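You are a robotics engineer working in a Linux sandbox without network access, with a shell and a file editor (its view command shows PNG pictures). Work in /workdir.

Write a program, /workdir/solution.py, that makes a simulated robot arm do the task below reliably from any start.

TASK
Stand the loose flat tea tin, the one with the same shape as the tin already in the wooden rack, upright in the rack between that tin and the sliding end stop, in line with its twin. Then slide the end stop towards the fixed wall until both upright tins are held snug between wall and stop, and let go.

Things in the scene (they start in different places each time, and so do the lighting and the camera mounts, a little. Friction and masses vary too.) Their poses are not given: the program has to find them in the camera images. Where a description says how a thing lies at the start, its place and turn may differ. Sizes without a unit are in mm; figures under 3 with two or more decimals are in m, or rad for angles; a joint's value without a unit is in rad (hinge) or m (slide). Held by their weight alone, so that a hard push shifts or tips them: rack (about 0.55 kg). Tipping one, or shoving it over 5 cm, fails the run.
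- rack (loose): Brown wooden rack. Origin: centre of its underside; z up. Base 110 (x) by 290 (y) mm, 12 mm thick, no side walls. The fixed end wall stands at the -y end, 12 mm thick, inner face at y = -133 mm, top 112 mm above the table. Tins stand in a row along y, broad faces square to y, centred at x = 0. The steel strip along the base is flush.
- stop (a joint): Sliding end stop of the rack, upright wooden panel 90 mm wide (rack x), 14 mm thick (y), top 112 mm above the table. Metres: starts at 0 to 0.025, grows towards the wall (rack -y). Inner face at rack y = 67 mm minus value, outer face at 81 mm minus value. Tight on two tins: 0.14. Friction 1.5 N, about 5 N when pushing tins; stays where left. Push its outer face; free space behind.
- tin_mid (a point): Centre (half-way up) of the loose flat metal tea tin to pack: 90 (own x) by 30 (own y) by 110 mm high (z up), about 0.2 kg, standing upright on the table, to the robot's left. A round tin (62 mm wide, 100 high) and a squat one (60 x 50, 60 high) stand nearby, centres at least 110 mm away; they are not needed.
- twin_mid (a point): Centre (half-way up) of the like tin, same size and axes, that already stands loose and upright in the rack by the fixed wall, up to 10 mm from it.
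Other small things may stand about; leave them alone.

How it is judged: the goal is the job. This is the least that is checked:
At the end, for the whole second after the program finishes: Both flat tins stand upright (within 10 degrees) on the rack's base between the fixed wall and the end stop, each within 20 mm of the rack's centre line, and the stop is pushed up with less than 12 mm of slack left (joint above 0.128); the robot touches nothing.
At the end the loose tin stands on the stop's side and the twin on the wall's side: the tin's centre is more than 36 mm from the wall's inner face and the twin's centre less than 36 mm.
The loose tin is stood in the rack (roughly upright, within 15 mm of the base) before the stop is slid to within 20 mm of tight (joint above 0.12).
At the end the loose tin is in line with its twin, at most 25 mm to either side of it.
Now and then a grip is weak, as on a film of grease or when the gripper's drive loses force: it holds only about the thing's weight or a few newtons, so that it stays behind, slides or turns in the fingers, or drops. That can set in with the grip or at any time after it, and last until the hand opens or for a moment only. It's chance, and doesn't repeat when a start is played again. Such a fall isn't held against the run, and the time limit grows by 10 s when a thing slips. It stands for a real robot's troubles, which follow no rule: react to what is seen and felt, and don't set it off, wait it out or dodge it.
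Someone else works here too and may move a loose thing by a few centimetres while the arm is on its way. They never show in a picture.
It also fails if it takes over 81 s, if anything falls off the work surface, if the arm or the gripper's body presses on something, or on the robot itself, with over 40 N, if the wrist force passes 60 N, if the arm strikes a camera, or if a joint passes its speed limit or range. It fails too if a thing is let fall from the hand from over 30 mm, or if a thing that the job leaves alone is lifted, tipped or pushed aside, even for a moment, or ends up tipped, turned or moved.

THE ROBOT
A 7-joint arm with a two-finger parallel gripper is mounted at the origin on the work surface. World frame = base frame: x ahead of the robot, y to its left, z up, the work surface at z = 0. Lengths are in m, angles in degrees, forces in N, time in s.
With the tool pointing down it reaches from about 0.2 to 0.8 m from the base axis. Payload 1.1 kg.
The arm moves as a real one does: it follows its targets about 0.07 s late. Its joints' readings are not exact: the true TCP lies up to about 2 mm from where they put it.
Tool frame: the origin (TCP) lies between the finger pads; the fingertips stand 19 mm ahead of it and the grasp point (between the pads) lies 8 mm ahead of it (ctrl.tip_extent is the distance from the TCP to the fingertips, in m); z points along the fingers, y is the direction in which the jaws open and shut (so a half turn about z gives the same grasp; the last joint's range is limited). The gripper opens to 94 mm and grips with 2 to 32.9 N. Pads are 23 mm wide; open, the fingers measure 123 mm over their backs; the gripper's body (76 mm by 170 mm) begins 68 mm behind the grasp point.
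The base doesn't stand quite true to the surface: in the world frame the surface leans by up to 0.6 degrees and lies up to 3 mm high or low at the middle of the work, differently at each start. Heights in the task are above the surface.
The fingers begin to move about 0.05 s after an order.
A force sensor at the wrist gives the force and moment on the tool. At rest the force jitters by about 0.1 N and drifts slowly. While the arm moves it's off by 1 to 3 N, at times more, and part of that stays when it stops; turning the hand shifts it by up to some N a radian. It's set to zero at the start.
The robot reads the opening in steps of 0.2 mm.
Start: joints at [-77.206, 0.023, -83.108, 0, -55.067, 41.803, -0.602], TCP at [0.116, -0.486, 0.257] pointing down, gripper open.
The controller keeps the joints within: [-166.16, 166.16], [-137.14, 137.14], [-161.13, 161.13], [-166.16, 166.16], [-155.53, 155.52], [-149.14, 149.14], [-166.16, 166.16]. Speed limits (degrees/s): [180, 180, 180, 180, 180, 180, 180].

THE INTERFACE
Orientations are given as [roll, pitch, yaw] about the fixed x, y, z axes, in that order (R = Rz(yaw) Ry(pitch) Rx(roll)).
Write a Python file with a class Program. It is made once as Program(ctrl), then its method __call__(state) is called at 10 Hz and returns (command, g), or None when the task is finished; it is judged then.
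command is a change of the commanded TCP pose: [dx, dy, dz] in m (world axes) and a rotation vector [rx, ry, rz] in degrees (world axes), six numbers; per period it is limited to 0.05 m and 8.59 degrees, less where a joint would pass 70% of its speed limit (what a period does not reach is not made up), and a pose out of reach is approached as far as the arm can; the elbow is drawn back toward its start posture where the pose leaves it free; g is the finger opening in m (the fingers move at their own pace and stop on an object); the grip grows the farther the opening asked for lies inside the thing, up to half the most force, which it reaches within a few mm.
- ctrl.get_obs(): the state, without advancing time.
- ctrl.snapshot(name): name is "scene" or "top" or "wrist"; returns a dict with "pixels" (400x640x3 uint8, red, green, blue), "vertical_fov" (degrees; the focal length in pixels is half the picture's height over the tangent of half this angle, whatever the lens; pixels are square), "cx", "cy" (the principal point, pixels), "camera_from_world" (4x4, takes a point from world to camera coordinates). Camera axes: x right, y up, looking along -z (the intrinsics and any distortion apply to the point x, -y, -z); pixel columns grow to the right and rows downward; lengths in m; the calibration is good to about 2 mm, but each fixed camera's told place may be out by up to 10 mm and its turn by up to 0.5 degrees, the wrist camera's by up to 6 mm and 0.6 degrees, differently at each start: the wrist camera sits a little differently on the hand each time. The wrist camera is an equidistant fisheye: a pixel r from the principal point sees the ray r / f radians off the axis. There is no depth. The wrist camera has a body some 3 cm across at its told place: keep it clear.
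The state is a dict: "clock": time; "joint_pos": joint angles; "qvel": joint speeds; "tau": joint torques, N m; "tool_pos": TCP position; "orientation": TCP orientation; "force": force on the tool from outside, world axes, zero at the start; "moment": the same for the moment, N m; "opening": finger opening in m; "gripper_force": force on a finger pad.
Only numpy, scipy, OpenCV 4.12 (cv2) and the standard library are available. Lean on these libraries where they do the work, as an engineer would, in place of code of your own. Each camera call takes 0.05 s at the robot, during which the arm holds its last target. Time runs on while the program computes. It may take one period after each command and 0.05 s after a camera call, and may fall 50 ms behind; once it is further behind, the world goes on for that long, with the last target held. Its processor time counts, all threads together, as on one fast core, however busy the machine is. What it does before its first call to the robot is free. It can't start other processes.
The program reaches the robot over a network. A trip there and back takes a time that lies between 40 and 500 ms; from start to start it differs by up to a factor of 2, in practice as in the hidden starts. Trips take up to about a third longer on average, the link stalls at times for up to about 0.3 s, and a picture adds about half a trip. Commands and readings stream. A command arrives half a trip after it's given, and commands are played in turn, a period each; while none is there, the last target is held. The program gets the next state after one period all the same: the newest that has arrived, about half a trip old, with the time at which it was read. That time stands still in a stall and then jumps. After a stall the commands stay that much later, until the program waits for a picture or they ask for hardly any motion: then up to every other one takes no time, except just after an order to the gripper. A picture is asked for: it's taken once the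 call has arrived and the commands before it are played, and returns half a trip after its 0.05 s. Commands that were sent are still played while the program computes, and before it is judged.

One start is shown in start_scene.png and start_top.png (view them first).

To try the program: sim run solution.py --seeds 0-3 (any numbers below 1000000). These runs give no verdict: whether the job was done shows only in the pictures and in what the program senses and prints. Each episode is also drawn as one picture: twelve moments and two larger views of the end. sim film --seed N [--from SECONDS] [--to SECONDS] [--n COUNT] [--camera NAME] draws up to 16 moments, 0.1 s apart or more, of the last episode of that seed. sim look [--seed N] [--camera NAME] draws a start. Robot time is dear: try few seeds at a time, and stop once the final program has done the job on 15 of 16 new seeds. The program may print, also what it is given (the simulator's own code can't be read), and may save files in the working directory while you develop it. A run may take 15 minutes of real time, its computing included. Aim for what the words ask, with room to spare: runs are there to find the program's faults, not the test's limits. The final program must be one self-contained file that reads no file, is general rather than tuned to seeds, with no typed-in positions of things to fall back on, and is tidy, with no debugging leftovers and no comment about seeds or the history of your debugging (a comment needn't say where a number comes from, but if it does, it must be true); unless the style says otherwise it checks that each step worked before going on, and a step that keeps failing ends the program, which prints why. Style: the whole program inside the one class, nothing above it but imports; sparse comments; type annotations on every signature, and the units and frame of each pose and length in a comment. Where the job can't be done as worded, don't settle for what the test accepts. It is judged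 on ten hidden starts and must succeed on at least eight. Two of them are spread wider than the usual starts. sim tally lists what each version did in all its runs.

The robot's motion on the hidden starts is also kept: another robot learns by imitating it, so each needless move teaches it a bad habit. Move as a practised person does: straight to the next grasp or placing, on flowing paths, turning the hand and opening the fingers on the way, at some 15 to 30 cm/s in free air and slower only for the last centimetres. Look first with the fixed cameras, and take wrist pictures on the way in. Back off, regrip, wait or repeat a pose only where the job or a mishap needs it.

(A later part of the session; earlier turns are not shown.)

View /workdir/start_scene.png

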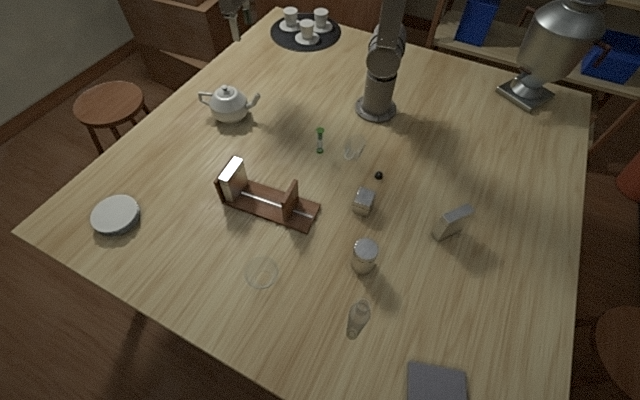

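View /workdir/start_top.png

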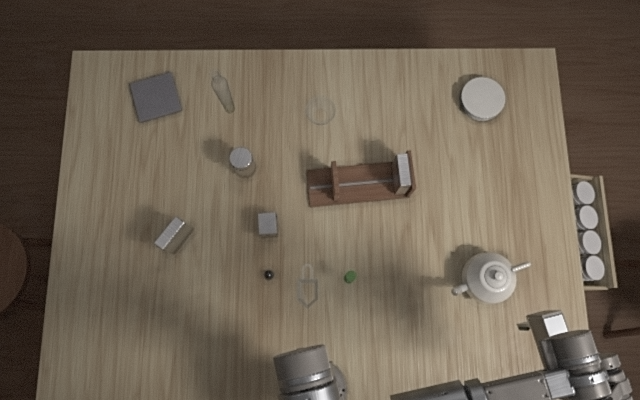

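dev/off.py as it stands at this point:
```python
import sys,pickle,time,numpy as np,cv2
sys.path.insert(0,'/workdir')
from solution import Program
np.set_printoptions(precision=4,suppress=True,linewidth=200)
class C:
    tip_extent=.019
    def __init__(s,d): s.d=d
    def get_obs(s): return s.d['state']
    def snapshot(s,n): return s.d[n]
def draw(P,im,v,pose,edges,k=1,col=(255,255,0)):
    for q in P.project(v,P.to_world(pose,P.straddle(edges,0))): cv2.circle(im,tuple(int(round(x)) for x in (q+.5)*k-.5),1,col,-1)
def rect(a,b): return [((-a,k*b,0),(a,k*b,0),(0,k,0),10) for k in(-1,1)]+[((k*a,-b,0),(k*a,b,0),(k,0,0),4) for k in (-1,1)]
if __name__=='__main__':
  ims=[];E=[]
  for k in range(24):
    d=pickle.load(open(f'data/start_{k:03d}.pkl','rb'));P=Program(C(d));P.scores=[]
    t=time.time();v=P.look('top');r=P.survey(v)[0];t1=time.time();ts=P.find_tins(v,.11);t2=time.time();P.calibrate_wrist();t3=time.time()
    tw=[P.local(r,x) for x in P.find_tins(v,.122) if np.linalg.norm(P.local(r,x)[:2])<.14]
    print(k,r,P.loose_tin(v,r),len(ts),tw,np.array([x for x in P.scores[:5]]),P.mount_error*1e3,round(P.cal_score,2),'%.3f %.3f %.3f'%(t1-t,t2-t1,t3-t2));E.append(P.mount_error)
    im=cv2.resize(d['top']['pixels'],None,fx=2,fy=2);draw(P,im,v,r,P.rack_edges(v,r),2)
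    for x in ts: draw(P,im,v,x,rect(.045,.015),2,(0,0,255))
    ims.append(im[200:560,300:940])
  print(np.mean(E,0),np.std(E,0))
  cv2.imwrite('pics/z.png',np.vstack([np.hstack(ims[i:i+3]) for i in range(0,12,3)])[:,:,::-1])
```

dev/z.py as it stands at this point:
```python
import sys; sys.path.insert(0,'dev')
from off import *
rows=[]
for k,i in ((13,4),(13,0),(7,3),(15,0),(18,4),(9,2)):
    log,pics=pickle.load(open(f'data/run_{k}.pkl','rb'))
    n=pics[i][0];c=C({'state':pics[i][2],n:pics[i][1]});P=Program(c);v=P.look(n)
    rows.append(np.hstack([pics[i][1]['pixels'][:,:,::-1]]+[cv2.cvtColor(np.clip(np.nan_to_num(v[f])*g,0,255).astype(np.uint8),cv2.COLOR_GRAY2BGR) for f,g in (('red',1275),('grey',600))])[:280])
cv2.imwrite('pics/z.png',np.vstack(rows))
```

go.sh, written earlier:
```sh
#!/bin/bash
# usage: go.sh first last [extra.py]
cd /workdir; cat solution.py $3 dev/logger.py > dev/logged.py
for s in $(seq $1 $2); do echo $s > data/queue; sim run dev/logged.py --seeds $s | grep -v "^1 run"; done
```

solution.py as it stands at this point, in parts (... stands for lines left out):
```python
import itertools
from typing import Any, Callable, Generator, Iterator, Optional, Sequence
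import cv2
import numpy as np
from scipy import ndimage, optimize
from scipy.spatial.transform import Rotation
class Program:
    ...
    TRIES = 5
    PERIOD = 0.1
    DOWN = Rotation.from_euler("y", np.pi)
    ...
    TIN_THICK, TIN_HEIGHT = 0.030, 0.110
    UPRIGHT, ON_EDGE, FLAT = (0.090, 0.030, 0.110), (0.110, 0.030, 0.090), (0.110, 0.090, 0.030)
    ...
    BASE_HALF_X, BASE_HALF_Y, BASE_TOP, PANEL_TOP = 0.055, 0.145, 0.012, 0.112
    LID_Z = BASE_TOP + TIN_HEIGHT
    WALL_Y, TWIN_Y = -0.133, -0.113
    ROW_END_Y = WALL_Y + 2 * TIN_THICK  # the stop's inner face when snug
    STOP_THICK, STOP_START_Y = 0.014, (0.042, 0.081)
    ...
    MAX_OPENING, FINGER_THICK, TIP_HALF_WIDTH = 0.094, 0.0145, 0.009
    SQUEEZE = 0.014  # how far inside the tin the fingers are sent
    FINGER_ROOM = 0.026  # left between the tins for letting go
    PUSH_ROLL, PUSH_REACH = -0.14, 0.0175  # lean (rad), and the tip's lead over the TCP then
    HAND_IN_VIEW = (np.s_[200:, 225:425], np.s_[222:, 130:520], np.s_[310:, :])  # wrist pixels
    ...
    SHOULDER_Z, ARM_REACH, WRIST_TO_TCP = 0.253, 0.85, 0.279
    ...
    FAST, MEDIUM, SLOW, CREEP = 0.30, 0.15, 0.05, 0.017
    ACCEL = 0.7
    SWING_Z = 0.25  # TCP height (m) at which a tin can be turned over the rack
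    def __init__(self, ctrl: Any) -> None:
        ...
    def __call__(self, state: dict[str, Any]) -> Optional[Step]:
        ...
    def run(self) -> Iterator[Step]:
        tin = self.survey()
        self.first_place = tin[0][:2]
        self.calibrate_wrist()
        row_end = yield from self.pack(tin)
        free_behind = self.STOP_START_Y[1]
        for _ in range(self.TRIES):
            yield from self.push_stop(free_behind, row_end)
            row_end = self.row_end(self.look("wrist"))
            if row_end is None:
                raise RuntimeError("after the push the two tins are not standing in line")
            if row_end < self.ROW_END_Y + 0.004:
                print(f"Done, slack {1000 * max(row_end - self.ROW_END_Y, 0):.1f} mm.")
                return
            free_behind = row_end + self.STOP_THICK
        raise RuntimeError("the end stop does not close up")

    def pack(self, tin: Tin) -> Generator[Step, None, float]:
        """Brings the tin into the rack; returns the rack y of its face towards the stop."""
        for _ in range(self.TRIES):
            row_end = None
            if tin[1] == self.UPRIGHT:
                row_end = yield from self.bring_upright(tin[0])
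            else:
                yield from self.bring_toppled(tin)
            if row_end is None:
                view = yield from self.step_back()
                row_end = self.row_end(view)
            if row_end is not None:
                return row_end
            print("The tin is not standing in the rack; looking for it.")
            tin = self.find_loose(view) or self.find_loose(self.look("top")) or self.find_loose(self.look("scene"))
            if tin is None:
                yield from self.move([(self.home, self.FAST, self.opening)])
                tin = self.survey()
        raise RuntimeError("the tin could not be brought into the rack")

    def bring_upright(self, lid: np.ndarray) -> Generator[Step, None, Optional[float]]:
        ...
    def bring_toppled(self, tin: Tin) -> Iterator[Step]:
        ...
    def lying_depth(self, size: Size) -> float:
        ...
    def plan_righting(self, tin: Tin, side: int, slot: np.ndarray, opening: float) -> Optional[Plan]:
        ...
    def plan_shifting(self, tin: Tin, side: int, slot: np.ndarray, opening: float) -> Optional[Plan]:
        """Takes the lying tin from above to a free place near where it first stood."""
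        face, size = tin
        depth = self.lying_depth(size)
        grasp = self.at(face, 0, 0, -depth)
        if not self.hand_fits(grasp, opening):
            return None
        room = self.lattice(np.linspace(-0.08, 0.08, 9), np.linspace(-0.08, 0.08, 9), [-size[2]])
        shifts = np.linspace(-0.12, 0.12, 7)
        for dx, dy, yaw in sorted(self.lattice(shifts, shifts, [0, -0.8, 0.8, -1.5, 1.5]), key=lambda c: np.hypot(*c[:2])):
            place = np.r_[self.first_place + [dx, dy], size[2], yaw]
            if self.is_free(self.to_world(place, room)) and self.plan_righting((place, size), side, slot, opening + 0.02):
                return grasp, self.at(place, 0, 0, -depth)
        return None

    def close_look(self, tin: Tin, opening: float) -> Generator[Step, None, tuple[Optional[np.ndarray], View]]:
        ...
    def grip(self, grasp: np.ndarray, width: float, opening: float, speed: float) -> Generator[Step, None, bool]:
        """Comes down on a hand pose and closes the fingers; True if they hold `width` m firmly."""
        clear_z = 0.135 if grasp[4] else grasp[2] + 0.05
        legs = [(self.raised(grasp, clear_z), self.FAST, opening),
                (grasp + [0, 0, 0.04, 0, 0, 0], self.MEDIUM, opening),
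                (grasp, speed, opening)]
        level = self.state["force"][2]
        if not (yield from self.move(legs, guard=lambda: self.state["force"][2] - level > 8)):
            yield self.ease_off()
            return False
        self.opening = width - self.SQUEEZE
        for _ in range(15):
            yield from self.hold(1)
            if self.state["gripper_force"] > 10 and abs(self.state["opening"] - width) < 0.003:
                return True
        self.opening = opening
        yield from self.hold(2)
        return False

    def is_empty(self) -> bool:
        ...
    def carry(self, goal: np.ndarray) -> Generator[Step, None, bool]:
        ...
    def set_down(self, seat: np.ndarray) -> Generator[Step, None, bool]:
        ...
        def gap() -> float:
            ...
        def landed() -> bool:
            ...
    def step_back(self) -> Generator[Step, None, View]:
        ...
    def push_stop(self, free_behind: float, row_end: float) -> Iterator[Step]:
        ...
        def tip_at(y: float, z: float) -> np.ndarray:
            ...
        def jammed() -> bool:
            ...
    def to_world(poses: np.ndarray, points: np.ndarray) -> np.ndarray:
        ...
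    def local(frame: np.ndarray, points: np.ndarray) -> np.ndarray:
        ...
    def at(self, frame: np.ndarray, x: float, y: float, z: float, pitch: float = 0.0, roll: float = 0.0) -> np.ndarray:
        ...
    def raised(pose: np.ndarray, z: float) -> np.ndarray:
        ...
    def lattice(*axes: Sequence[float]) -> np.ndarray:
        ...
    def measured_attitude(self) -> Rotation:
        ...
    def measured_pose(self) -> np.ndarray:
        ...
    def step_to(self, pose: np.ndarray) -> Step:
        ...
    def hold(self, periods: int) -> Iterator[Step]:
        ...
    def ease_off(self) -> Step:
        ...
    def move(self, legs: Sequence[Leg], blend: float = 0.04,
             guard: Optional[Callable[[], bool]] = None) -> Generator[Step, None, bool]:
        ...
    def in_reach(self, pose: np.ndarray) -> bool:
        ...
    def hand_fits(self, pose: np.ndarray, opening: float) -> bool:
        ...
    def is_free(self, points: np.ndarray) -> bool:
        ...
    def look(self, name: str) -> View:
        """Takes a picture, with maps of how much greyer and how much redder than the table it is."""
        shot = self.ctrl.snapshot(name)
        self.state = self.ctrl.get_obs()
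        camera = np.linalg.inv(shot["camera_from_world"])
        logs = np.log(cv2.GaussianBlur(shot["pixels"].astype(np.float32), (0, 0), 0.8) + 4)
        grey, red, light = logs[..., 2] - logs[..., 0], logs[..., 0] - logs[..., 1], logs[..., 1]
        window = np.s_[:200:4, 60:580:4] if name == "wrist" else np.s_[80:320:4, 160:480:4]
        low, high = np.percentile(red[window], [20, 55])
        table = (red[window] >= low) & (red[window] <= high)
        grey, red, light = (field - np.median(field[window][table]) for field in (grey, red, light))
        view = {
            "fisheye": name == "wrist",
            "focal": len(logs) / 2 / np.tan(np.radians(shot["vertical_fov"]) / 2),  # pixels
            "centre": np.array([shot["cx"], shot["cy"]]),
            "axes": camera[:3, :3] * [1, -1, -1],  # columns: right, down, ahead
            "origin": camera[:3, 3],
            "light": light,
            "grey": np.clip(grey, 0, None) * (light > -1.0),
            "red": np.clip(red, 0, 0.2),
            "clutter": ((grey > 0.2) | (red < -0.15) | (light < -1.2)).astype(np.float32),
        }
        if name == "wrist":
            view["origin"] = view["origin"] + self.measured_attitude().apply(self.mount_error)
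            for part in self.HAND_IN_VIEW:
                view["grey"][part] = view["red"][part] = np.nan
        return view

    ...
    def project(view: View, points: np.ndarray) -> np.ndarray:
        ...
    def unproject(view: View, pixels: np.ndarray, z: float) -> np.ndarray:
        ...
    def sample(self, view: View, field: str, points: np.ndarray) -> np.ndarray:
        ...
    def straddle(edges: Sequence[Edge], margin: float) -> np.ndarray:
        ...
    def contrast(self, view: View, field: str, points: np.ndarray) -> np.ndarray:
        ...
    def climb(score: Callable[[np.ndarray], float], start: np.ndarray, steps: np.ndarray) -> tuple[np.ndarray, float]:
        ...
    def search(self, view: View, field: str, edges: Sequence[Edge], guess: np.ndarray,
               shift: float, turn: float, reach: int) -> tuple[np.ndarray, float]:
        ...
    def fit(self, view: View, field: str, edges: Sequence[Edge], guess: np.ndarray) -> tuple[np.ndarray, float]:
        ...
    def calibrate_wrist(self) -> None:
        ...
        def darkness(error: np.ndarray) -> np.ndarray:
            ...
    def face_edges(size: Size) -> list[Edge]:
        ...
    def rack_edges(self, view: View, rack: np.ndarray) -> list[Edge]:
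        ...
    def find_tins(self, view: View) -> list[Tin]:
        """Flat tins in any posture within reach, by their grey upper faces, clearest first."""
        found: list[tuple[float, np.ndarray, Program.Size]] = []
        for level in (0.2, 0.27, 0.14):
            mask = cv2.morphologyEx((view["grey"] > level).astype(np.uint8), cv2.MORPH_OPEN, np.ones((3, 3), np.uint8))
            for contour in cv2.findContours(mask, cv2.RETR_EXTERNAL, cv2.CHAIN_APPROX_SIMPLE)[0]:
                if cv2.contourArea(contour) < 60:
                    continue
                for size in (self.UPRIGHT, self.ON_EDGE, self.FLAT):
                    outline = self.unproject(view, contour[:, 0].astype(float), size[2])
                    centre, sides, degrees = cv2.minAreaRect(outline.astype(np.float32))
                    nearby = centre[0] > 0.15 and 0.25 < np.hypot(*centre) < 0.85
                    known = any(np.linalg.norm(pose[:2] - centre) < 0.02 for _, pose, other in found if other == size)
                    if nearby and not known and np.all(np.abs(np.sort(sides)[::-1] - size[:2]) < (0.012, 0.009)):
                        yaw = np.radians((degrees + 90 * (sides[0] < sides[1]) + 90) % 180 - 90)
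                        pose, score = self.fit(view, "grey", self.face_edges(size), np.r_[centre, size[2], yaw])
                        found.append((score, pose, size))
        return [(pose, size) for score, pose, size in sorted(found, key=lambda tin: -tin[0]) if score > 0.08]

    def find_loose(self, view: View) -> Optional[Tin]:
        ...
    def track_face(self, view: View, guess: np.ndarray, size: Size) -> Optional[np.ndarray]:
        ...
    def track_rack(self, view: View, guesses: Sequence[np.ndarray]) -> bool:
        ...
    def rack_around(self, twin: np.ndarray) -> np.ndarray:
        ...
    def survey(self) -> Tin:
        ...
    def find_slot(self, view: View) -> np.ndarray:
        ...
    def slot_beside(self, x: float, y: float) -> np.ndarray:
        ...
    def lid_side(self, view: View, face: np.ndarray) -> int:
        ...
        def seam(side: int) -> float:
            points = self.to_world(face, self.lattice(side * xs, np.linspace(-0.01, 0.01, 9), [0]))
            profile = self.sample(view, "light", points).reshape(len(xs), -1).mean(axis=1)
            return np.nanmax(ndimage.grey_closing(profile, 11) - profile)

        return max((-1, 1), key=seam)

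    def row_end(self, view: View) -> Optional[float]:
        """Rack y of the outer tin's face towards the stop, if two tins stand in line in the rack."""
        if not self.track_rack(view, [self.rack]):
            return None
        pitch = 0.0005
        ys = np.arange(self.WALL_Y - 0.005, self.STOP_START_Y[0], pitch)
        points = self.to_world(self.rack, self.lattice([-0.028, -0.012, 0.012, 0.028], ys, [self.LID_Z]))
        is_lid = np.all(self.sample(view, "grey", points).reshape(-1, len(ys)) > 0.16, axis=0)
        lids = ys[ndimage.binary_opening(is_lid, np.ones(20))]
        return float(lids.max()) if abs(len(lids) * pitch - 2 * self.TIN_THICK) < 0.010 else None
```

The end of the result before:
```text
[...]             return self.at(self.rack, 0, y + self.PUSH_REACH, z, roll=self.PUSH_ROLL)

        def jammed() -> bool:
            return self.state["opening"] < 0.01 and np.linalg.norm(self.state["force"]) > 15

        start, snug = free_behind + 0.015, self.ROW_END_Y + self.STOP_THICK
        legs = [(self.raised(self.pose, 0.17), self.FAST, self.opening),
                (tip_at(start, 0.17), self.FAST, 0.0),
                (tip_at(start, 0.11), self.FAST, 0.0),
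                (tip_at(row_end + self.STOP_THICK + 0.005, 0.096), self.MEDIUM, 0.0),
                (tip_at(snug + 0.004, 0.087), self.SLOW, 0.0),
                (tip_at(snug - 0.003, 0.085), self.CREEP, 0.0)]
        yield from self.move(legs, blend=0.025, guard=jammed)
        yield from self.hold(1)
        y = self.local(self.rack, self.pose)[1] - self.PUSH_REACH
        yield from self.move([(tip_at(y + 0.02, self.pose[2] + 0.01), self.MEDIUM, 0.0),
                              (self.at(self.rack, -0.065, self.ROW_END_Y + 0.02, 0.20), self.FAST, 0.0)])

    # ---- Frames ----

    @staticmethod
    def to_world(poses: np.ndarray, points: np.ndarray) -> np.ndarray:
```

```bash
cd /workdir; python3 - <<'E'
s=open('solution.py').read()
def rep(a,b):
    global s
    assert s.count(a)==1,(a,s.count(a)); s=s.replace(a,b)
rep('''        clear_z = 0.135 if grasp[4] else grasp[2] + 0.05
        legs = [(self.raised(grasp, clear_z), self.FAST, opening),
                (grasp + [0, 0, 0.04, 0, 0, 0], self.MEDIUM, opening),
                (grasp, speed, opening)]
''','''        legs = [(self.raised(grasp, max(grasp[2] + 0.05, 0.135)), self.FAST, opening), (grasp, speed, opening)]
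''')
rep('''            row_end = self.row_end(self.look("wrist"))
''','''            before, row_end = row_end, self.measure_row(self.look("wrist"))
''')
rep('''            free_behind = row_end + self.STOP_THICK
''','''            if row_end < before - 0.003:  # the stop has come up to the tin
                free_behind = row_end + self.STOP_THICK
''')
rep("self.row_end(view)","self.measure_row(view)"); rep("def row_end(","def measure_row(")
rep('''        for dx, dy, yaw in sorted(self.lattice(shifts, shifts, [0, -0.8, 0.8, -1.5, 1.5]), key=lambda c: np.hypot(*c[:2])):
            place = np.r_[self.first_place + [dx, dy], size[2], yaw]
            if self.is_free(self.to_world(place, room)) and self.plan_righting((place, size), side, slot, opening + 0.02):
''','''        options = self.lattice(shifts, shifts, [size[2]], [0, -0.8, 0.8, -1.5, 1.5])
        nearest_first = np.argsort(np.hypot(options[:, 0], options[:, 1]), kind="stable")
        for place in options[nearest_first] + [*self.first_place, 0, 0]:
            is_free = self.is_free(self.to_world(place, room))
            if is_free and self.plan_righting((place, size), side, slot, opening + 0.02):
''')
rep('''            mask = cv2.morphologyEx((view["grey"] > level).astype(np.uint8), cv2.MORPH_OPEN, np.ones((3, 3), np.uint8))
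''','''            mask = (view["grey"] > level).astype(np.uint8)
            mask = cv2.morphologyEx(mask, cv2.MORPH_OPEN, np.ones((3, 3), np.uint8))
''')
rep('''"""Takes a picture, with maps of how much greyer and how much redder than the table it is."""''','''"""Takes a picture and maps it against the table's colour: tins are greyer, the rack redder."""''')
open('solution.py','w').write(s)
E
awk 'length>120{print FILENAME": "FNR": "length}' solution.py; sed -n '300,700p' solution.py | tail -n 150; sim run solution.py --seeds 100-107
```

```text
        place = self.unproject(view, self.project(view, pose[None, :3]), guess[2])[0]
        return np.r_[place, guess[2], pose[3]], score

    def calibrate_wrist(self) -> None:
        """Finds the wrist camera's true place from where it sees the open fingertips."""
        view = self.look("wrist")
        x, tip, pad = -self.TIP_HALF_WIDTH, self.ctrl.tip_extent, self.state["opening"] / 2
        edges = []  # tool frame
        for side in (-1, 1):
            face, back = side * pad, side * (pad + self.FINGER_THICK)
            edges += [((x, back, tip), (x, back, tip - 0.025), (-0.7, 0.7 * side, 0), 8),
                      ((x, back, tip), (x, face, tip), (-1, 0, 0), 8),
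                      ((x + 0.001, face, tip), (x + 0.001, face, tip - 0.012), (0.7, -0.7 * side, 0), 5)]
        points = self.straddle(edges, 0.0008)
        tool = self.measured_attitude().as_matrix()

        def darkness(error: np.ndarray) -> np.ndarray:
            return -self.contrast(view, "light", (points - error[..., None, :]) @ tool.T + self.state["tool_pos"])

        span = np.linspace(-0.008, 0.008, 17)
        errors = self.lattice(span, span, span[::2])
        error, score = self.climb(darkness, errors[np.argmax(darkness(errors))], 0.001 * np.eye(3))
        if score > 0.1:
            self.mount_error = error

    # ---- Finding things ----

    @staticmethod
    def face_edges(size: Size) -> list[Edge]:
        """The outline of a tin's upper face in its own frame, long sides first."""
        a, b = np.array(size[:2]) / 2 - 0.0007  # less the rounded rim
        return ([((-a, k * b, 0), (a, k * b, 0), (0, k, 0), 16) for k in (-1, 1)]
                + [((k * a, -b, 0), (k * a, b, 0), (k, 0, 0), 8) for k in (-1, 1)])

    def rack_edges(self, view: View, rack: np.ndarray) -> list[Edge]:
        """The rack's outline against the table as a camera sees it, in the rack frame."""
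        eye = self.local(rack, view["origin"])
        a, b = self.BASE_HALF_X, self.BASE_HALF_Y
        edges = []
        for k, end_top in ((-1, self.PANEL_TOP), (1, self.BASE_TOP)):
            side_z = 0.0 if k * eye[0] > a else self.BASE_TOP
            end_z = 0.0 if k * eye[1] > b else end_top
            edges += [((k * a, -b, side_z), (k * a, b, side_z), (k, 0, 0), 20),
                      ((-a, k * b, end_z), (a, k * b, end_z), (0, k, 0), 12)]
        return edges

    def find_tins(self, view: View) -> list[Tin]:
        """Flat tins in any posture within reach, by their grey upper faces, clearest first."""
        found: list[tuple[float, np.ndarray, Program.Size]] = []
        for level in (0.2, 0.27, 0.14):
            mask = (view["grey"] > level).astype(np.uint8)
            mask = cv2.morphologyEx(mask, cv2.MORPH_OPEN, np.ones((3, 3), np.uint8))
            for contour in cv2.findContours(mask, cv2.RETR_EXTERNAL, cv2.CHAIN_APPROX_SIMPLE)[0]:
                if cv2.contourArea(contour) < 60:
                    continue
                for size in (self.UPRIGHT, self.ON_EDGE, self.FLAT):
                    outline = self.unproject(view, contour[:, 0].astype(float), size[2])
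                    centre, sides, degrees = cv2.minAreaRect(outline.astype(np.float32))
                    nearby = centre[0] > 0.15 and 0.25 < np.hypot(*centre) < 0.85
                    known = any(np.linalg.norm(pose[:2] - centre) < 0.02 for _, pose, other in found if other == size)
                    if nearby and not known and np.all(np.abs(np.sort(sides)[::-1] - size[:2]) < (0.012, 0.009)):
                        yaw = np.radians((degrees + 90 * (sides[0] < sides[1]) + 90) % 180 - 90)
                        pose, score = self.fit(view, "grey", self.face_edges(size), np.r_[centre, size[2], yaw])
                        found.append((score, pose, size))
        return [(pose, size) for score, pose, size in sorted(found, key=lambda tin: -tin[0]) if score > 0.08]

    def find_loose(self, view: View) -> Optional[Tin]:
        """The clearest flat tin other than the twin."""
        for pose, size in self.find_tins(view):
            x, y, _ = self.local(self.rack, pose)
            if abs(x) < self.BASE_HALF_X and abs(y) < self.BASE_HALF_Y:
                if y < self.TWIN_Y + 0.022:
                    continue
                pose[2] += self.BASE_TOP
            return pose, size
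        return None

    def track_face(self, view: View, guess: np.ndarray, size: Size) -> Optional[np.ndarray]:
        """A tin's pose within some 6 cm of a guess; one end of it may be hidden."""
        edges = self.face_edges(size)
        pose = self.search(view, "grey", edges, guess, 0.007, 0.15, 9)[0]
        pose = self.search(view, "grey", edges, pose, 0.002, 0.04, 4)[0]
        pose = self.fit(view, "grey", edges, pose)[0]
        falls = [self.contrast(view, "grey", self.to_world(pose, self.straddle([edge], 0.004))) for edge in edges]
        return pose if min(*falls[:2], max(falls[2:])) > 0.08 else None

    def track_rack(self, view: View, guesses: Sequence[np.ndarray]) -> bool:
        """Updates the rack's pose if it is seen within some 3 cm of one of the guesses."""
        coarse = [self.search(view, "red", self.rack_edges(view, g), g, 0.008, 0.05, 3) for g in guesses]
        rack = max(coarse, key=lambda found: found[1])[0]
        rack = self.search(view, "red", self.rack_edges(view, rack), rack, 0.003, 0.02, 2)[0]
        rack, score = self.fit(view, "red", self.rack_edges(view, rack), rack)
        if score > 0.02:
            self.rack = rack
        return score > 0.02

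    def rack_around(self, twin: np.ndarray) -> np.ndarray:
        """The rack's rough pose, given its twin's."""
        return self.at(twin, 0, -self.TWIN_Y, -twin[2])[:4]

    def survey(self) -> Tin:
        """Finds the rack, by way of the twin in it, and the loose tin with a fixed camera."""
        for name in ("top", "scene"):
            view = self.look(name)
            lids = [pose for pose, size in self.find_tins(view) if size == self.UPRIGHT]
            guesses = [self.rack_around(lid + [0, 0, 0, turn]) for lid in lids for turn in (0, np.pi)]
            tin = self.find_loose(view) if guesses and self.track_rack(view, guesses) else None
            if tin is not None:
                a, b = np.array(tin[1][:2]) / 2 + 0.01
                corners = self.project(view, self.to_world(tin[0], self.lattice([-a, a], [-b, b], [0, -tin[1][2]])))
                cv2.fillConvexPoly(view["clutter"], cv2.convexHull(corners.astype(np.int32)), 0)  # not in its own way
                self.overview = view | {"rack": self.rack}
                return tin
        raise RuntimeError("the rack and a loose flat tin are not both to be seen")

    def find_slot(self, view: View) -> np.ndarray:
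        """Updates the rack's pose and returns the pose for the tin's lid, in line with the twin."""
        twin = self.track_face(view, self.at(self.rack, 0, self.TWIN_Y, self.LID_Z)[:4], self.UPRIGHT)
        if twin is None:
            raise RuntimeError("the twin is not standing in the rack")
        if not self.track_rack(view, [self.rack, self.rack_around(twin)]):
            raise RuntimeError("the rack is not to be seen around the twin")
        x, y, _ = self.local(self.rack, twin)
        return self.slot_beside(np.clip(x, -0.01, 0.01), y)

    def slot_beside(self, x: float, y: float) -> np.ndarray:
        """The pose for the tin's lid, a finger's room from a twin at rack (x, y)."""
        return self.at(self.rack, x, y + self.TIN_THICK + self.FINGER_ROOM, self.LID_Z)[:4]

    def lid_side(self, view: View, face: np.ndarray) -> int:
        """+1 or -1: the end of a lying tin's x axis that has the lid's dark seam."""
        xs = np.linspace(0.025, 0.048, 47)

        def seam(side: int) -> float:
            points = self.to_world(face, self.lattice(side * xs, np.linspace(-0.01, 0.01, 9), [0]))
            profile = self.sample(view, "light", points).reshape(len(xs), -1).mean(axis=1)
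            return np.nanmax(ndimage.grey_closing(profile, 11) - profile)

        return max((-1, 1), key=seam)

    def measure_row(self, view: View) -> Optional[float]:
        """Rack y of the outer tin's face towards the stop, if two tins stand in line in the rack."""
        if not self.track_rack(view, [self.rack]):
            return None
        pitch = 0.0005
        ys = np.arange(self.WALL_Y - 0.005, self.STOP_START_Y[0], pitch)
        points = self.to_world(self.rack, self.lattice([-0.028, -0.012, 0.012, 0.028], ys, [self.LID_Z]))
        is_lid = np.all(self.sample(view, "grey", points).reshape(-1, len(ys)) > 0.16, axis=0)
        lids = ys[ndimage.binary_opening(is_lid, np.ones(20))]
        return float(lids.max()) if abs(len(lids) * pitch - 2 * self.TIN_THICK) < 0.010 else None
seed 100: ran (18.09 s, 0.11 s of it while the program computed)
  peaks (forces smoothed over 0.04 s; joint_speed as a share of its limit): {'wrist_N': 18.08, 'joint_speed': 0.34}
  printed:
    Done, slack 0.5 mm.
seed 101: ran (18.34 s, 0.15 s of it while the program computed)
  peaks (forces smoothed over 0.04 s; joint_speed as a share of its limit): {'wrist_N': 9.69, 'joint_speed': 0.25}
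  printed:
    Done, slack 0.0 mm.
seed 102: ran (18.22 s, 0.1 s of it while the program computed)
  peaks (forces smoothed over 0.04 s; joint_speed as a share of its limit): {'wrist_N': 21.53, 'joint_speed': 0.28}; upsets: ['tin was moved 26 mm at 3.7 s']
  printed:
    Done, slack 0.0 mm.
seed 103: ran (17.56 s, 0.1 s of it while the program computed)
  peaks (forces smoothed over 0.04 s; joint_speed as a share of its limit): {'wrist_N': 20.77, 'joint_speed': 0.34}; upsets: ['tin was moved 18 mm at 3.4 s']
  printed:
    Done, slack 1.5 mm.
seed 104: ran (19.7 s, 0.11 s of it while the program computed)
  peaks (forces smoothed over 0.04 s; joint_speed as a share of its limit): {'wrist_N': 18.09, 'joint_speed': 0.29}
  printed:
    Done, slack 0.0 mm.
seed 105: ran (17.18 s, 0.1 s of it while the program computed)
  peaks (forces smoothed over 0.04 s; joint_speed as a share of its limit): {'wrist_N': 18.36, 'joint_speed': 0.28}; upsets: ['tin was moved 29 mm at 3.2 s']
  printed:
    Done, slack 0.0 mm.
seed 106: ran (18.77 s, 0.11 s of it while the program computed)
  peaks (forces smoothed over 0.04 s; joint_speed as a share of its limit): {'wrist_N': 16.88, 'joint_speed': 0.24}
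  printed:
    Done, slack 0.0 mm.
seed 107: ran (16.77 s, 0.07 s of it while the program computed)
  peaks (forces smoothed over 0.04 s; joint_speed as a share of its limit): {'wrist_N': 16.11, 'joint_speed': 0.37}
  printed:
    Done, slack 0.0 mm.
seed 100 drawn, picture: /workdir/pics/film_91_100.png
seed 101 drawn, picture: /workdir/pics/film_91_101.png
seed 102 drawn, picture: /workdir/pics/film_91_102.png
seed 103 drawn, picture: /workdir/pics/film_91_103.png
seed 104 drawn, picture: /workdir/pics/film_91_104.png
seed 105 drawn, picture: /workdir/pics/film_91_105.png
seed 106 drawn, picture: /workdir/pics/film_91_106.png
seed 107 drawn, picture: /workdir/pics/film_91_107.png
8 run
```

```bash
cd /workdir; cat > dev/z.py <<'E'
import sys,glob; sys.path.insert(0,'dev')
from off import *
from collections import Counter
cnt=Counter();L=[]
for f in sorted(glob.glob('data/run_*.pkl')):
    log,pics=pickle.load(open(f,'rb'));c=C({'state':log[0][0],'top':pics[0][1]});P=Program(c);v=P.look('top')
    ts=P.find_tins(v);cnt[tuple(sorted(t[1][2] for t in ts))]+=1
    t=P.survey();assert t[1]==P.UPRIGHT and t[0][1]>0,f
    row=[]
    for level in (.2,.27,.14):
        m=cv2.morphologyEx((v['grey']>level).astype(np.uint8),cv2.MORPH_OPEN,np.ones((3,3),np.uint8));r=(0,0)
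        for ct in cv2.findContours(m,0,2)[0]:
            ce,si,_=cv2.minAreaRect(P.unproject(v,ct[:,0].astype(float),.11).astype(np.float32))
            if np.linalg.norm(ce-t[0][:2])<.02: r=np.sort(si)[::-1]
        row+=list(r)
    L.append(row)
L=np.array(L)*1e3;print(cnt);print(L.min(0),'\n',np.median(L,0),'\n',L.max(0))
E
python3 dev/z.py
cat > dev/ends.py <<'E'
import sys,glob,cv2,numpy as np
ims=[]
for k in range(int(sys.argv[1]),int(sys.argv[2])+1):
    im=cv2.imread(sorted(glob.glob(f'/workdir/pics/film_*_{k}.png'))[-1])[675+90:675+270,150:430]
    im=cv2.resize(im,None,fx=1.7,fy=1.7,interpolation=cv2.INTER_CUBIC);cv2.putText(im,str(k),(5,20),0,.7,(0,255,255),2);ims.append(im)
cv2.imwrite('/workdir/pics/z.png',np.vstack([np.hstack(ims[i:i+4]) for i in range(0,len(ims),4)]))
E
python3 dev/ends.py 100 107
```

View /workdir/pics/z.png

```text
Counter({(0.11, 0.11): 45})
[74.3664 16.8959  0.      0.     81.7735 25.3864] 
 [82.0832 23.9135  0.      0.     88.5288 29.9718] 
 [87.3724 28.0383 73.8095 16.6939 92.1873 32.967 ]
```

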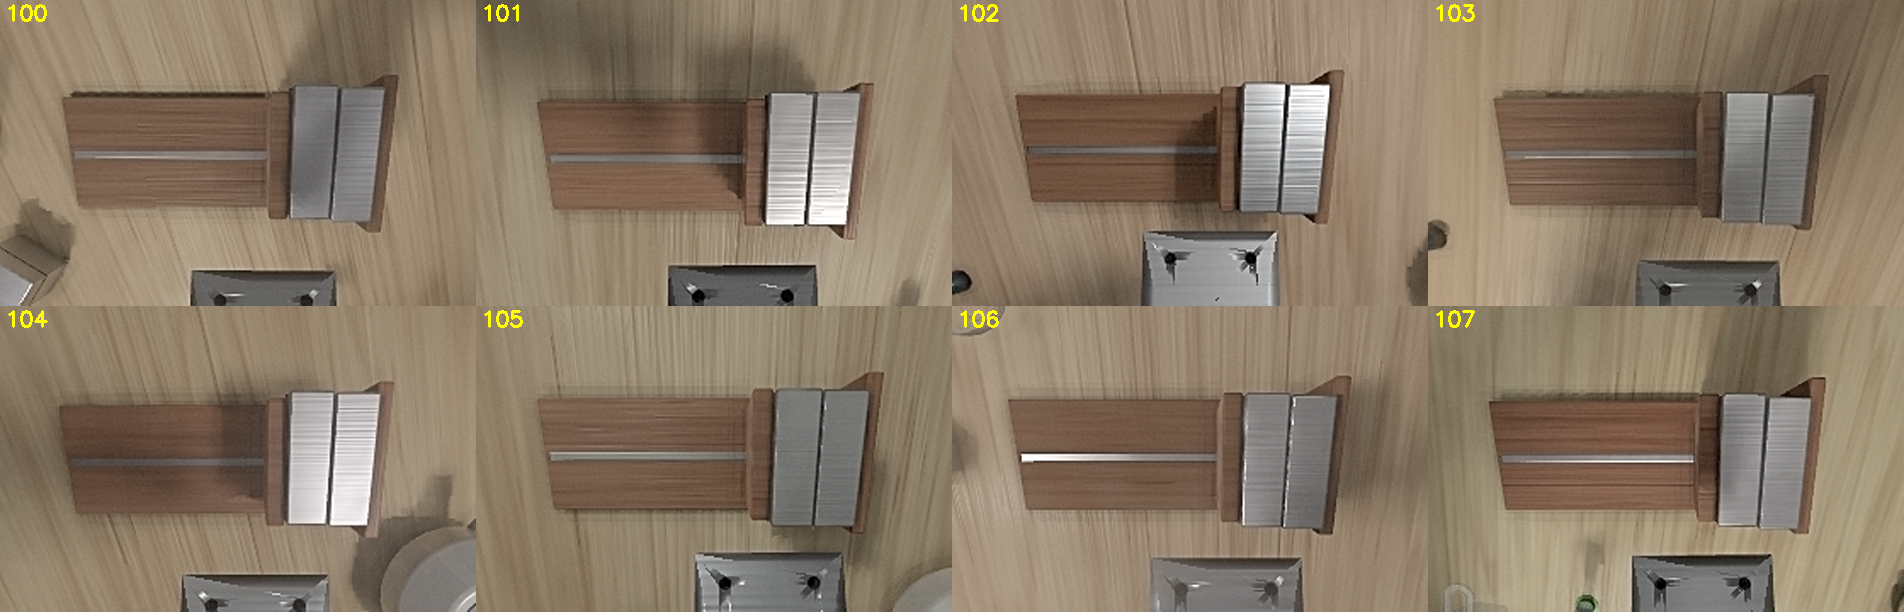

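```bash
cd /workdir; cat > dev/z.py <<'E'
import sys,glob; sys.path.insert(0,'dev')
from off import *
D=[]
for f in sorted(glob.glob('data/run_*.pkl')):
    log,pics=pickle.load(open(f,'rb'));D.append((log[0][0],pics[0][1]))
for k in (1,.8,.65,1.3):
    ok=0
    for s,shot in D:
        px=shot['pixels'].astype(float);m=px.mean(2,keepdims=True);sh=dict(shot,pixels=np.clip(m+k*(px-m),0,255).astype(np.uint8))
        ref=Program(C({'state':s,'top':shot,'scene':shot}));t0=ref.survey()
        P=Program(C({'state':s,'top':sh,'scene':sh}))
        try: t=P.survey(); ok+=t[1]==P.UPRIGHT and t[0][1]>0 and np.abs(t[0]-t0[0])[:2].max()<.004 and np.abs(P.rack-ref.rack)[:2].max()<.004
        except RuntimeError: pass
    print('saturation',k,ok,'/',len(D))
E
python3 dev/z.py; sed -i 's/for level in (0.2, 0.27, 0.14):/for level in (0.14, 0.2, 0.10):/; s/if score > 0.08\]/if score > 0.07]/' solution.py; python3 dev/z.py
```

```text
saturation 1 45 / 45
saturation 0.8 43 / 45
saturation 0.65 15 / 45
saturation 1.3 45 / 45
saturation 1 45 / 45
saturation 0.8 45 / 45
saturation 0.65 45 / 45
saturation 1.3 45 / 45
```

```bash
cd /workdir; sim run solution.py --seeds 200-207 | grep -v -E "drawn|printed"; sim run solution.py --seeds 208-215 | grep -v -E "drawn|printed"; python3 dev/ends.py 200 215
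```

View /workdir/pics/z.png

```text
seed 200: ran (17.37 s, 0.1 s of it while the program computed)
  peaks (forces smoothed over 0.04 s; joint_speed as a share of its limit): {'wrist_N': 13.82, 'joint_speed': 0.32}
    Done, slack 0.0 mm.
seed 201: ran (18.36 s, 0.11 s of it while the program computed)
  peaks (forces smoothed over 0.04 s; joint_speed as a share of its limit): {'wrist_N': 8.81, 'joint_speed': 0.28}
    Done, slack 0.0 mm.
seed 202: ran (17.71 s)
  peaks (forces smoothed over 0.04 s; joint_speed as a share of its limit): {'wrist_N': 22.09, 'joint_speed': 0.27}
    Done, slack 1.0 mm.
seed 203: ran (16.25 s, 0.11 s of it while the program computed)
  peaks (forces smoothed over 0.04 s; joint_speed as a share of its limit): {'wrist_N': 14.67, 'joint_speed': 0.26}; upsets: ['tin was moved 23 mm at 3.4 s']
    Done, slack 0.0 mm.
seed 204: ran (18.15 s, 0.06 s of it while the program computed)
  peaks (forces smoothed over 0.04 s; joint_speed as a share of its limit): {'wrist_N': 29.09, 'joint_speed': 0.28}
    Done, slack 0.0 mm.
seed 205: ran (17.81 s, 0.05 s of it while the program computed)
  peaks (forces smoothed over 0.04 s; joint_speed as a share of its limit): {'wrist_N': 15.16, 'joint_speed': 0.23}; upsets: ['tin was moved 21 mm at 3.8 s']
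    Done, slack 0.0 mm.
seed 206: ran (18.42 s, 0.18 s of it while the program computed)
  peaks (forces smoothed over 0.04 s; joint_speed as a share of its limit): {'wrist_N': 8.71, 'joint_speed': 0.29}; upsets: ['tin was moved 22 mm at 4.0 s']
    Done, slack 0.0 mm.
seed 207: ran (18.13 s, 0.12 s of it while the program computed)
  peaks (forces smoothed over 0.04 s; joint_speed as a share of its limit): {'wrist_N': 11.33, 'joint_speed': 0.27}; upsets: ['tin was moved 16 mm at 3.4 s']
    Done, slack 0.0 mm.
8 run
seed 208: ran (17.24 s, 0.11 s of it while the program computed)
  peaks (forces smoothed over 0.04 s; joint_speed as a share of its limit): {'wrist_N': 11.91, 'joint_speed': 0.29}
    Done, slack 0.0 mm.
seed 209: ran (17.76 s, 0.17 s of it while the program computed)
  peaks (forces smoothed over 0.04 s; joint_speed as a share of its limit): {'wrist_N': 13.14, 'joint_speed': 0.33}
    Done, slack 0.0 mm.
seed 210: ran (18.91 s, 0.17 s of it while the program computed)
  peaks (forces smoothed over 0.04 s; joint_speed as a share of its limit): {'wrist_N': 20.28, 'joint_speed': 0.23}; upsets: ['tin was moved 23 mm at 4.2 s']
    Done, slack 0.0 mm.
seed 211: ran (18.08 s, 0.06 s of it while the program computed)
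  peaks (forces smoothed over 0.04 s; joint_speed as a share of its limit): {'wrist_N': 19.07, 'joint_speed': 0.24}; upsets: ['tin was moved 22 mm at 3.7 s']
    Done, slack 0.0 mm.
seed 212: ran (18.38 s, 0.11 s of it while the program computed)
  peaks (forces smoothed over 0.04 s; joint_speed as a share of its limit): {'wrist_N': 13.81, 'joint_speed': 0.32}
    Done, slack 0.0 mm.
seed 213: ran (18.22 s, 0.1 s of it while the program computed)
  peaks (forces smoothed over 0.04 s; joint_speed as a share of its limit): {'wrist_N': 15.06, 'joint_speed': 0.25}
    Done, slack 0.0 mm.
seed 214: ran (23.25 s, 0.05 s of it while the program computed)
  peaks (forces smoothed over 0.04 s; joint_speed as a share of its limit): {'wrist_N': 7.25, 'joint_speed': 0.36}; upsets: ['tin was moved 24 mm at 3.8 s']
    Done, slack 3.0 mm.
seed 215: ran (16.9 s)
  peaks (forces smoothed over 0.04 s; joint_speed as a share of its limit): {'wrist_N': 14.05, 'joint_speed': 0.38}; upsets: ['tin was moved 25 mm at 2.8 s']
    Done, slack 0.0 mm.
8 run
```

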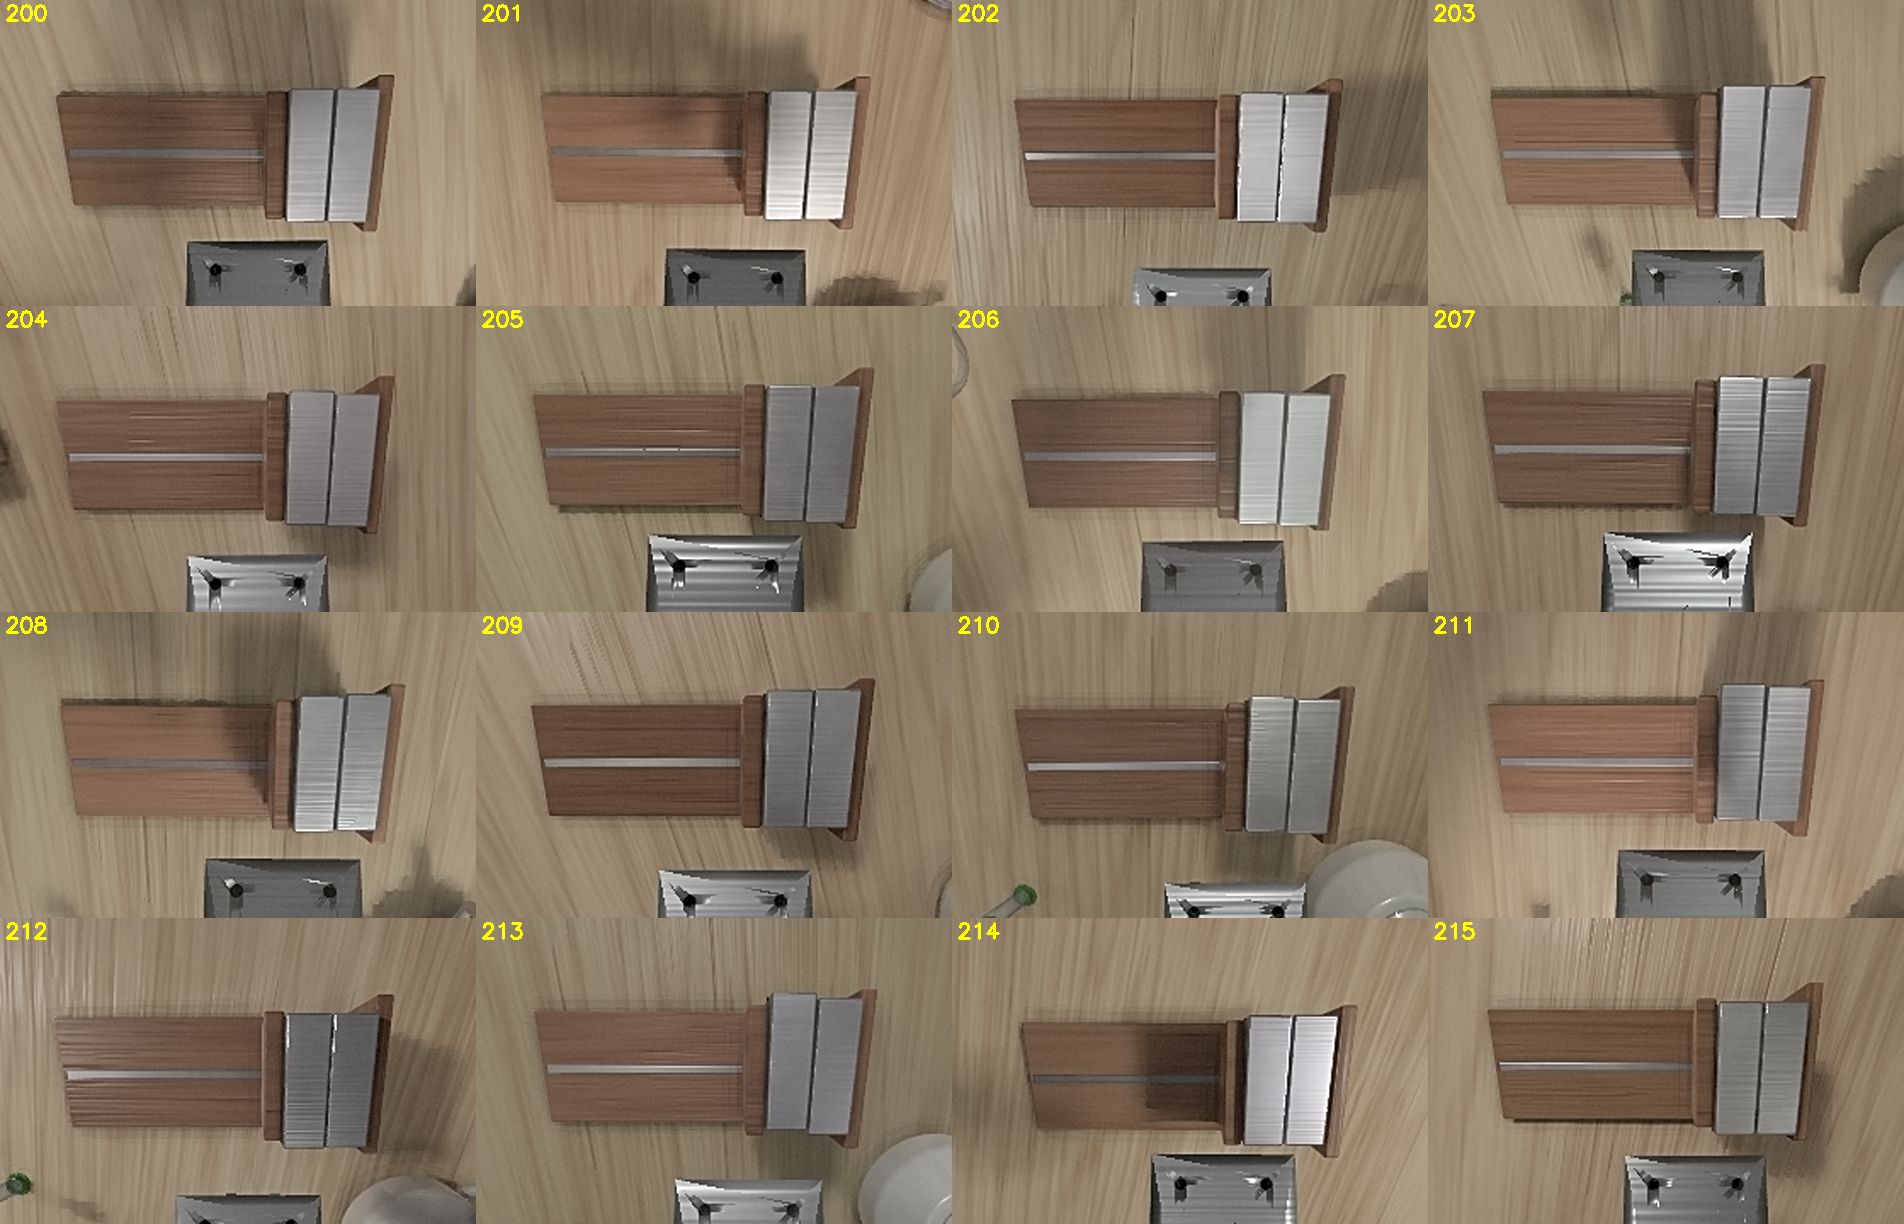

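```bash
cd /workdir; sim film --seed 214 --from 12.5 --to 22 --n 16 --camera scene; sim tally | tail -8; ls pics/part*
```

View /workdir/pics/part_3_214.png

```text
picture: /workdir/pics/part_3_214.png
version 6, dev/logged.py: 8 runs, on seeds 30-37; peak wrist force 4 N, highest fall 130 mm, largest shift of a thing to be left alone 0 mm
version 7, dev/logged.py: 4 runs, on seeds 30,32-34; peak wrist force 18 N, highest fall 124 mm, largest shift of a thing to be left alone 0 mm
version 8, dev/logged.py: 10 runs, on seeds 35-44; peak wrist force 60 N, highest fall 124 mm, largest shift of a thing to be left alone 73 mm
version 9, dev/logged.py: 6 runs, on seeds 35,43-47; peak wrist force 31 N, highest fall 117 mm, largest shift of a thing to be left alone 56 mm
version 10, dev/logged.py: 3 runs, on seeds 48-50; peak wrist force 33 N, highest fall 0 mm, largest shift of a thing to be left alone 0 mm
version 11, dev/logged.py: 2 runs, on seeds 46,51; peak wrist force 22 N, highest fall 67 mm, largest shift of a thing to be left alone 0 mm
version 12, solution.py: 8 runs, on seeds 100-107; peak wrist force 22 N, highest fall 0 mm, largest shift of a thing to be left alone 0 mm
version 13, solution.py as it stands: 16 runs, on seeds 200-215; peak wrist force 29 N, highest fall 0 mm, largest shift of a thing to be left alone 0 mm
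pics/part_0_33.png
pics/part_1_34.png
pics/part_2_37.png
pics/part_3_214.png
```

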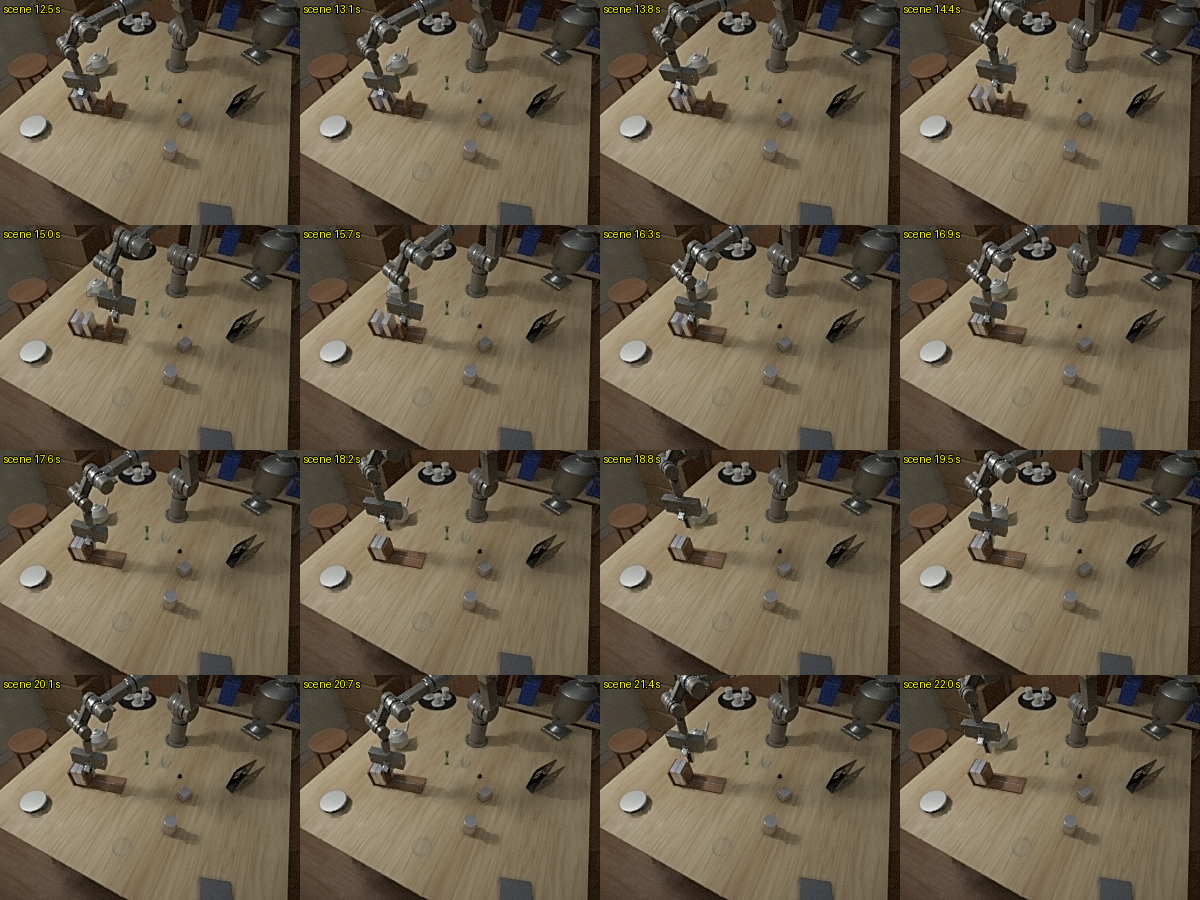

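```bash
cd /workdir; python3 - <<'E'
import sys; sys.path.insert(0,'dev')
from off import *
log,pics=pickle.load(open('data/run_44.pkl','rb'))
for i,(n,shot,s,p) in enumerate(pics):
    P=Program(C({'state':s,n:shot}));v=P.look(n);out=[]
    for ct in cv2.findContours((v['grey']>.15).astype(np.uint8),0,2)[0]:
        if cv2.contourArea(ct)>60:
            ce,si,_=cv2.minAreaRect(P.unproject(v,ct[:,0].astype(float),.06).astype(np.float32))
            if np.all(np.abs(np.sort(si)-[.05,.06])<.009) and ce[0]>.3: out.append(np.round(ce,3))
    print(n,'%.1f s'%s['clock'],'squat tin at',out)
print('lowest TCP after 7 s',min(l[0]['tool_pos'][2] for l in log if l[0]['clock']>7.5))
E
for p in "43 7" "32 9" "40 19"; do set -- $p; echo $2 > data/when; dev/go.sh $1 $1 dev/drop.py | grep -v -E "drawn|printed"; done; sim tally | tail -2; grep -n -i -E "seed|debug|scores\b.*append|open\(" solution.py
```

```text
top 0.2 s squat tin at [array([0.487, 0.168])]
wrist 0.6 s squat tin at []
wrist 5.2 s squat tin at []
wrist 10.1 s squat tin at [array([0.514, 0.126])]
wrist 12.4 s squat tin at [array([0.514, 0.123])]
wrist 15.0 s squat tin at [array([0.514, 0.126])]
lowest TCP after 7 s 0.15000729862200218
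seed 43: ran (51.81 s, 0.41 s of it while the program computed)
  peaks (forces smoothed over 0.04 s; joint_speed as a share of its limit): {'wrist_N': 32.23, 'joint_speed': 0.58}
    The tin is not standing in the rack; looking for it.
    The tin is not standing in the rack; looking for it.
    Done, slack 0.0 mm.
seed 32: ran (46.04 s, 0.05 s of it while the program computed)
  peaks (forces smoothed over 0.04 s; joint_speed as a share of its limit): {'wrist_N': 27.73, 'joint_speed': 0.67}
    The tin is not standing in the rack; looking for it.
    The tin is not standing in the rack; looking for it.
    Done, slack 0.0 mm.
seed 40: ran (31.72 s, 0.2 s of it while the program computed)
  peaks (forces smoothed over 0.04 s; joint_speed as a share of its limit): {'wrist_N': 13.75, 'joint_speed': 0.38}
    The tin is not standing in the rack; looking for it.
    Done, slack 0.0 mm.
version 13, solution.py as it stands: 16 runs, on seeds 200-215; peak wrist force 29 N, highest fall 0 mm, largest shift of a thing to be left alone 0 mm
version 14, dev/logged.py: 3 runs, on seeds 32,40,43; peak wrist force 32 N, highest fall 108 mm, largest shift of a thing to be left alone 0 mm
```

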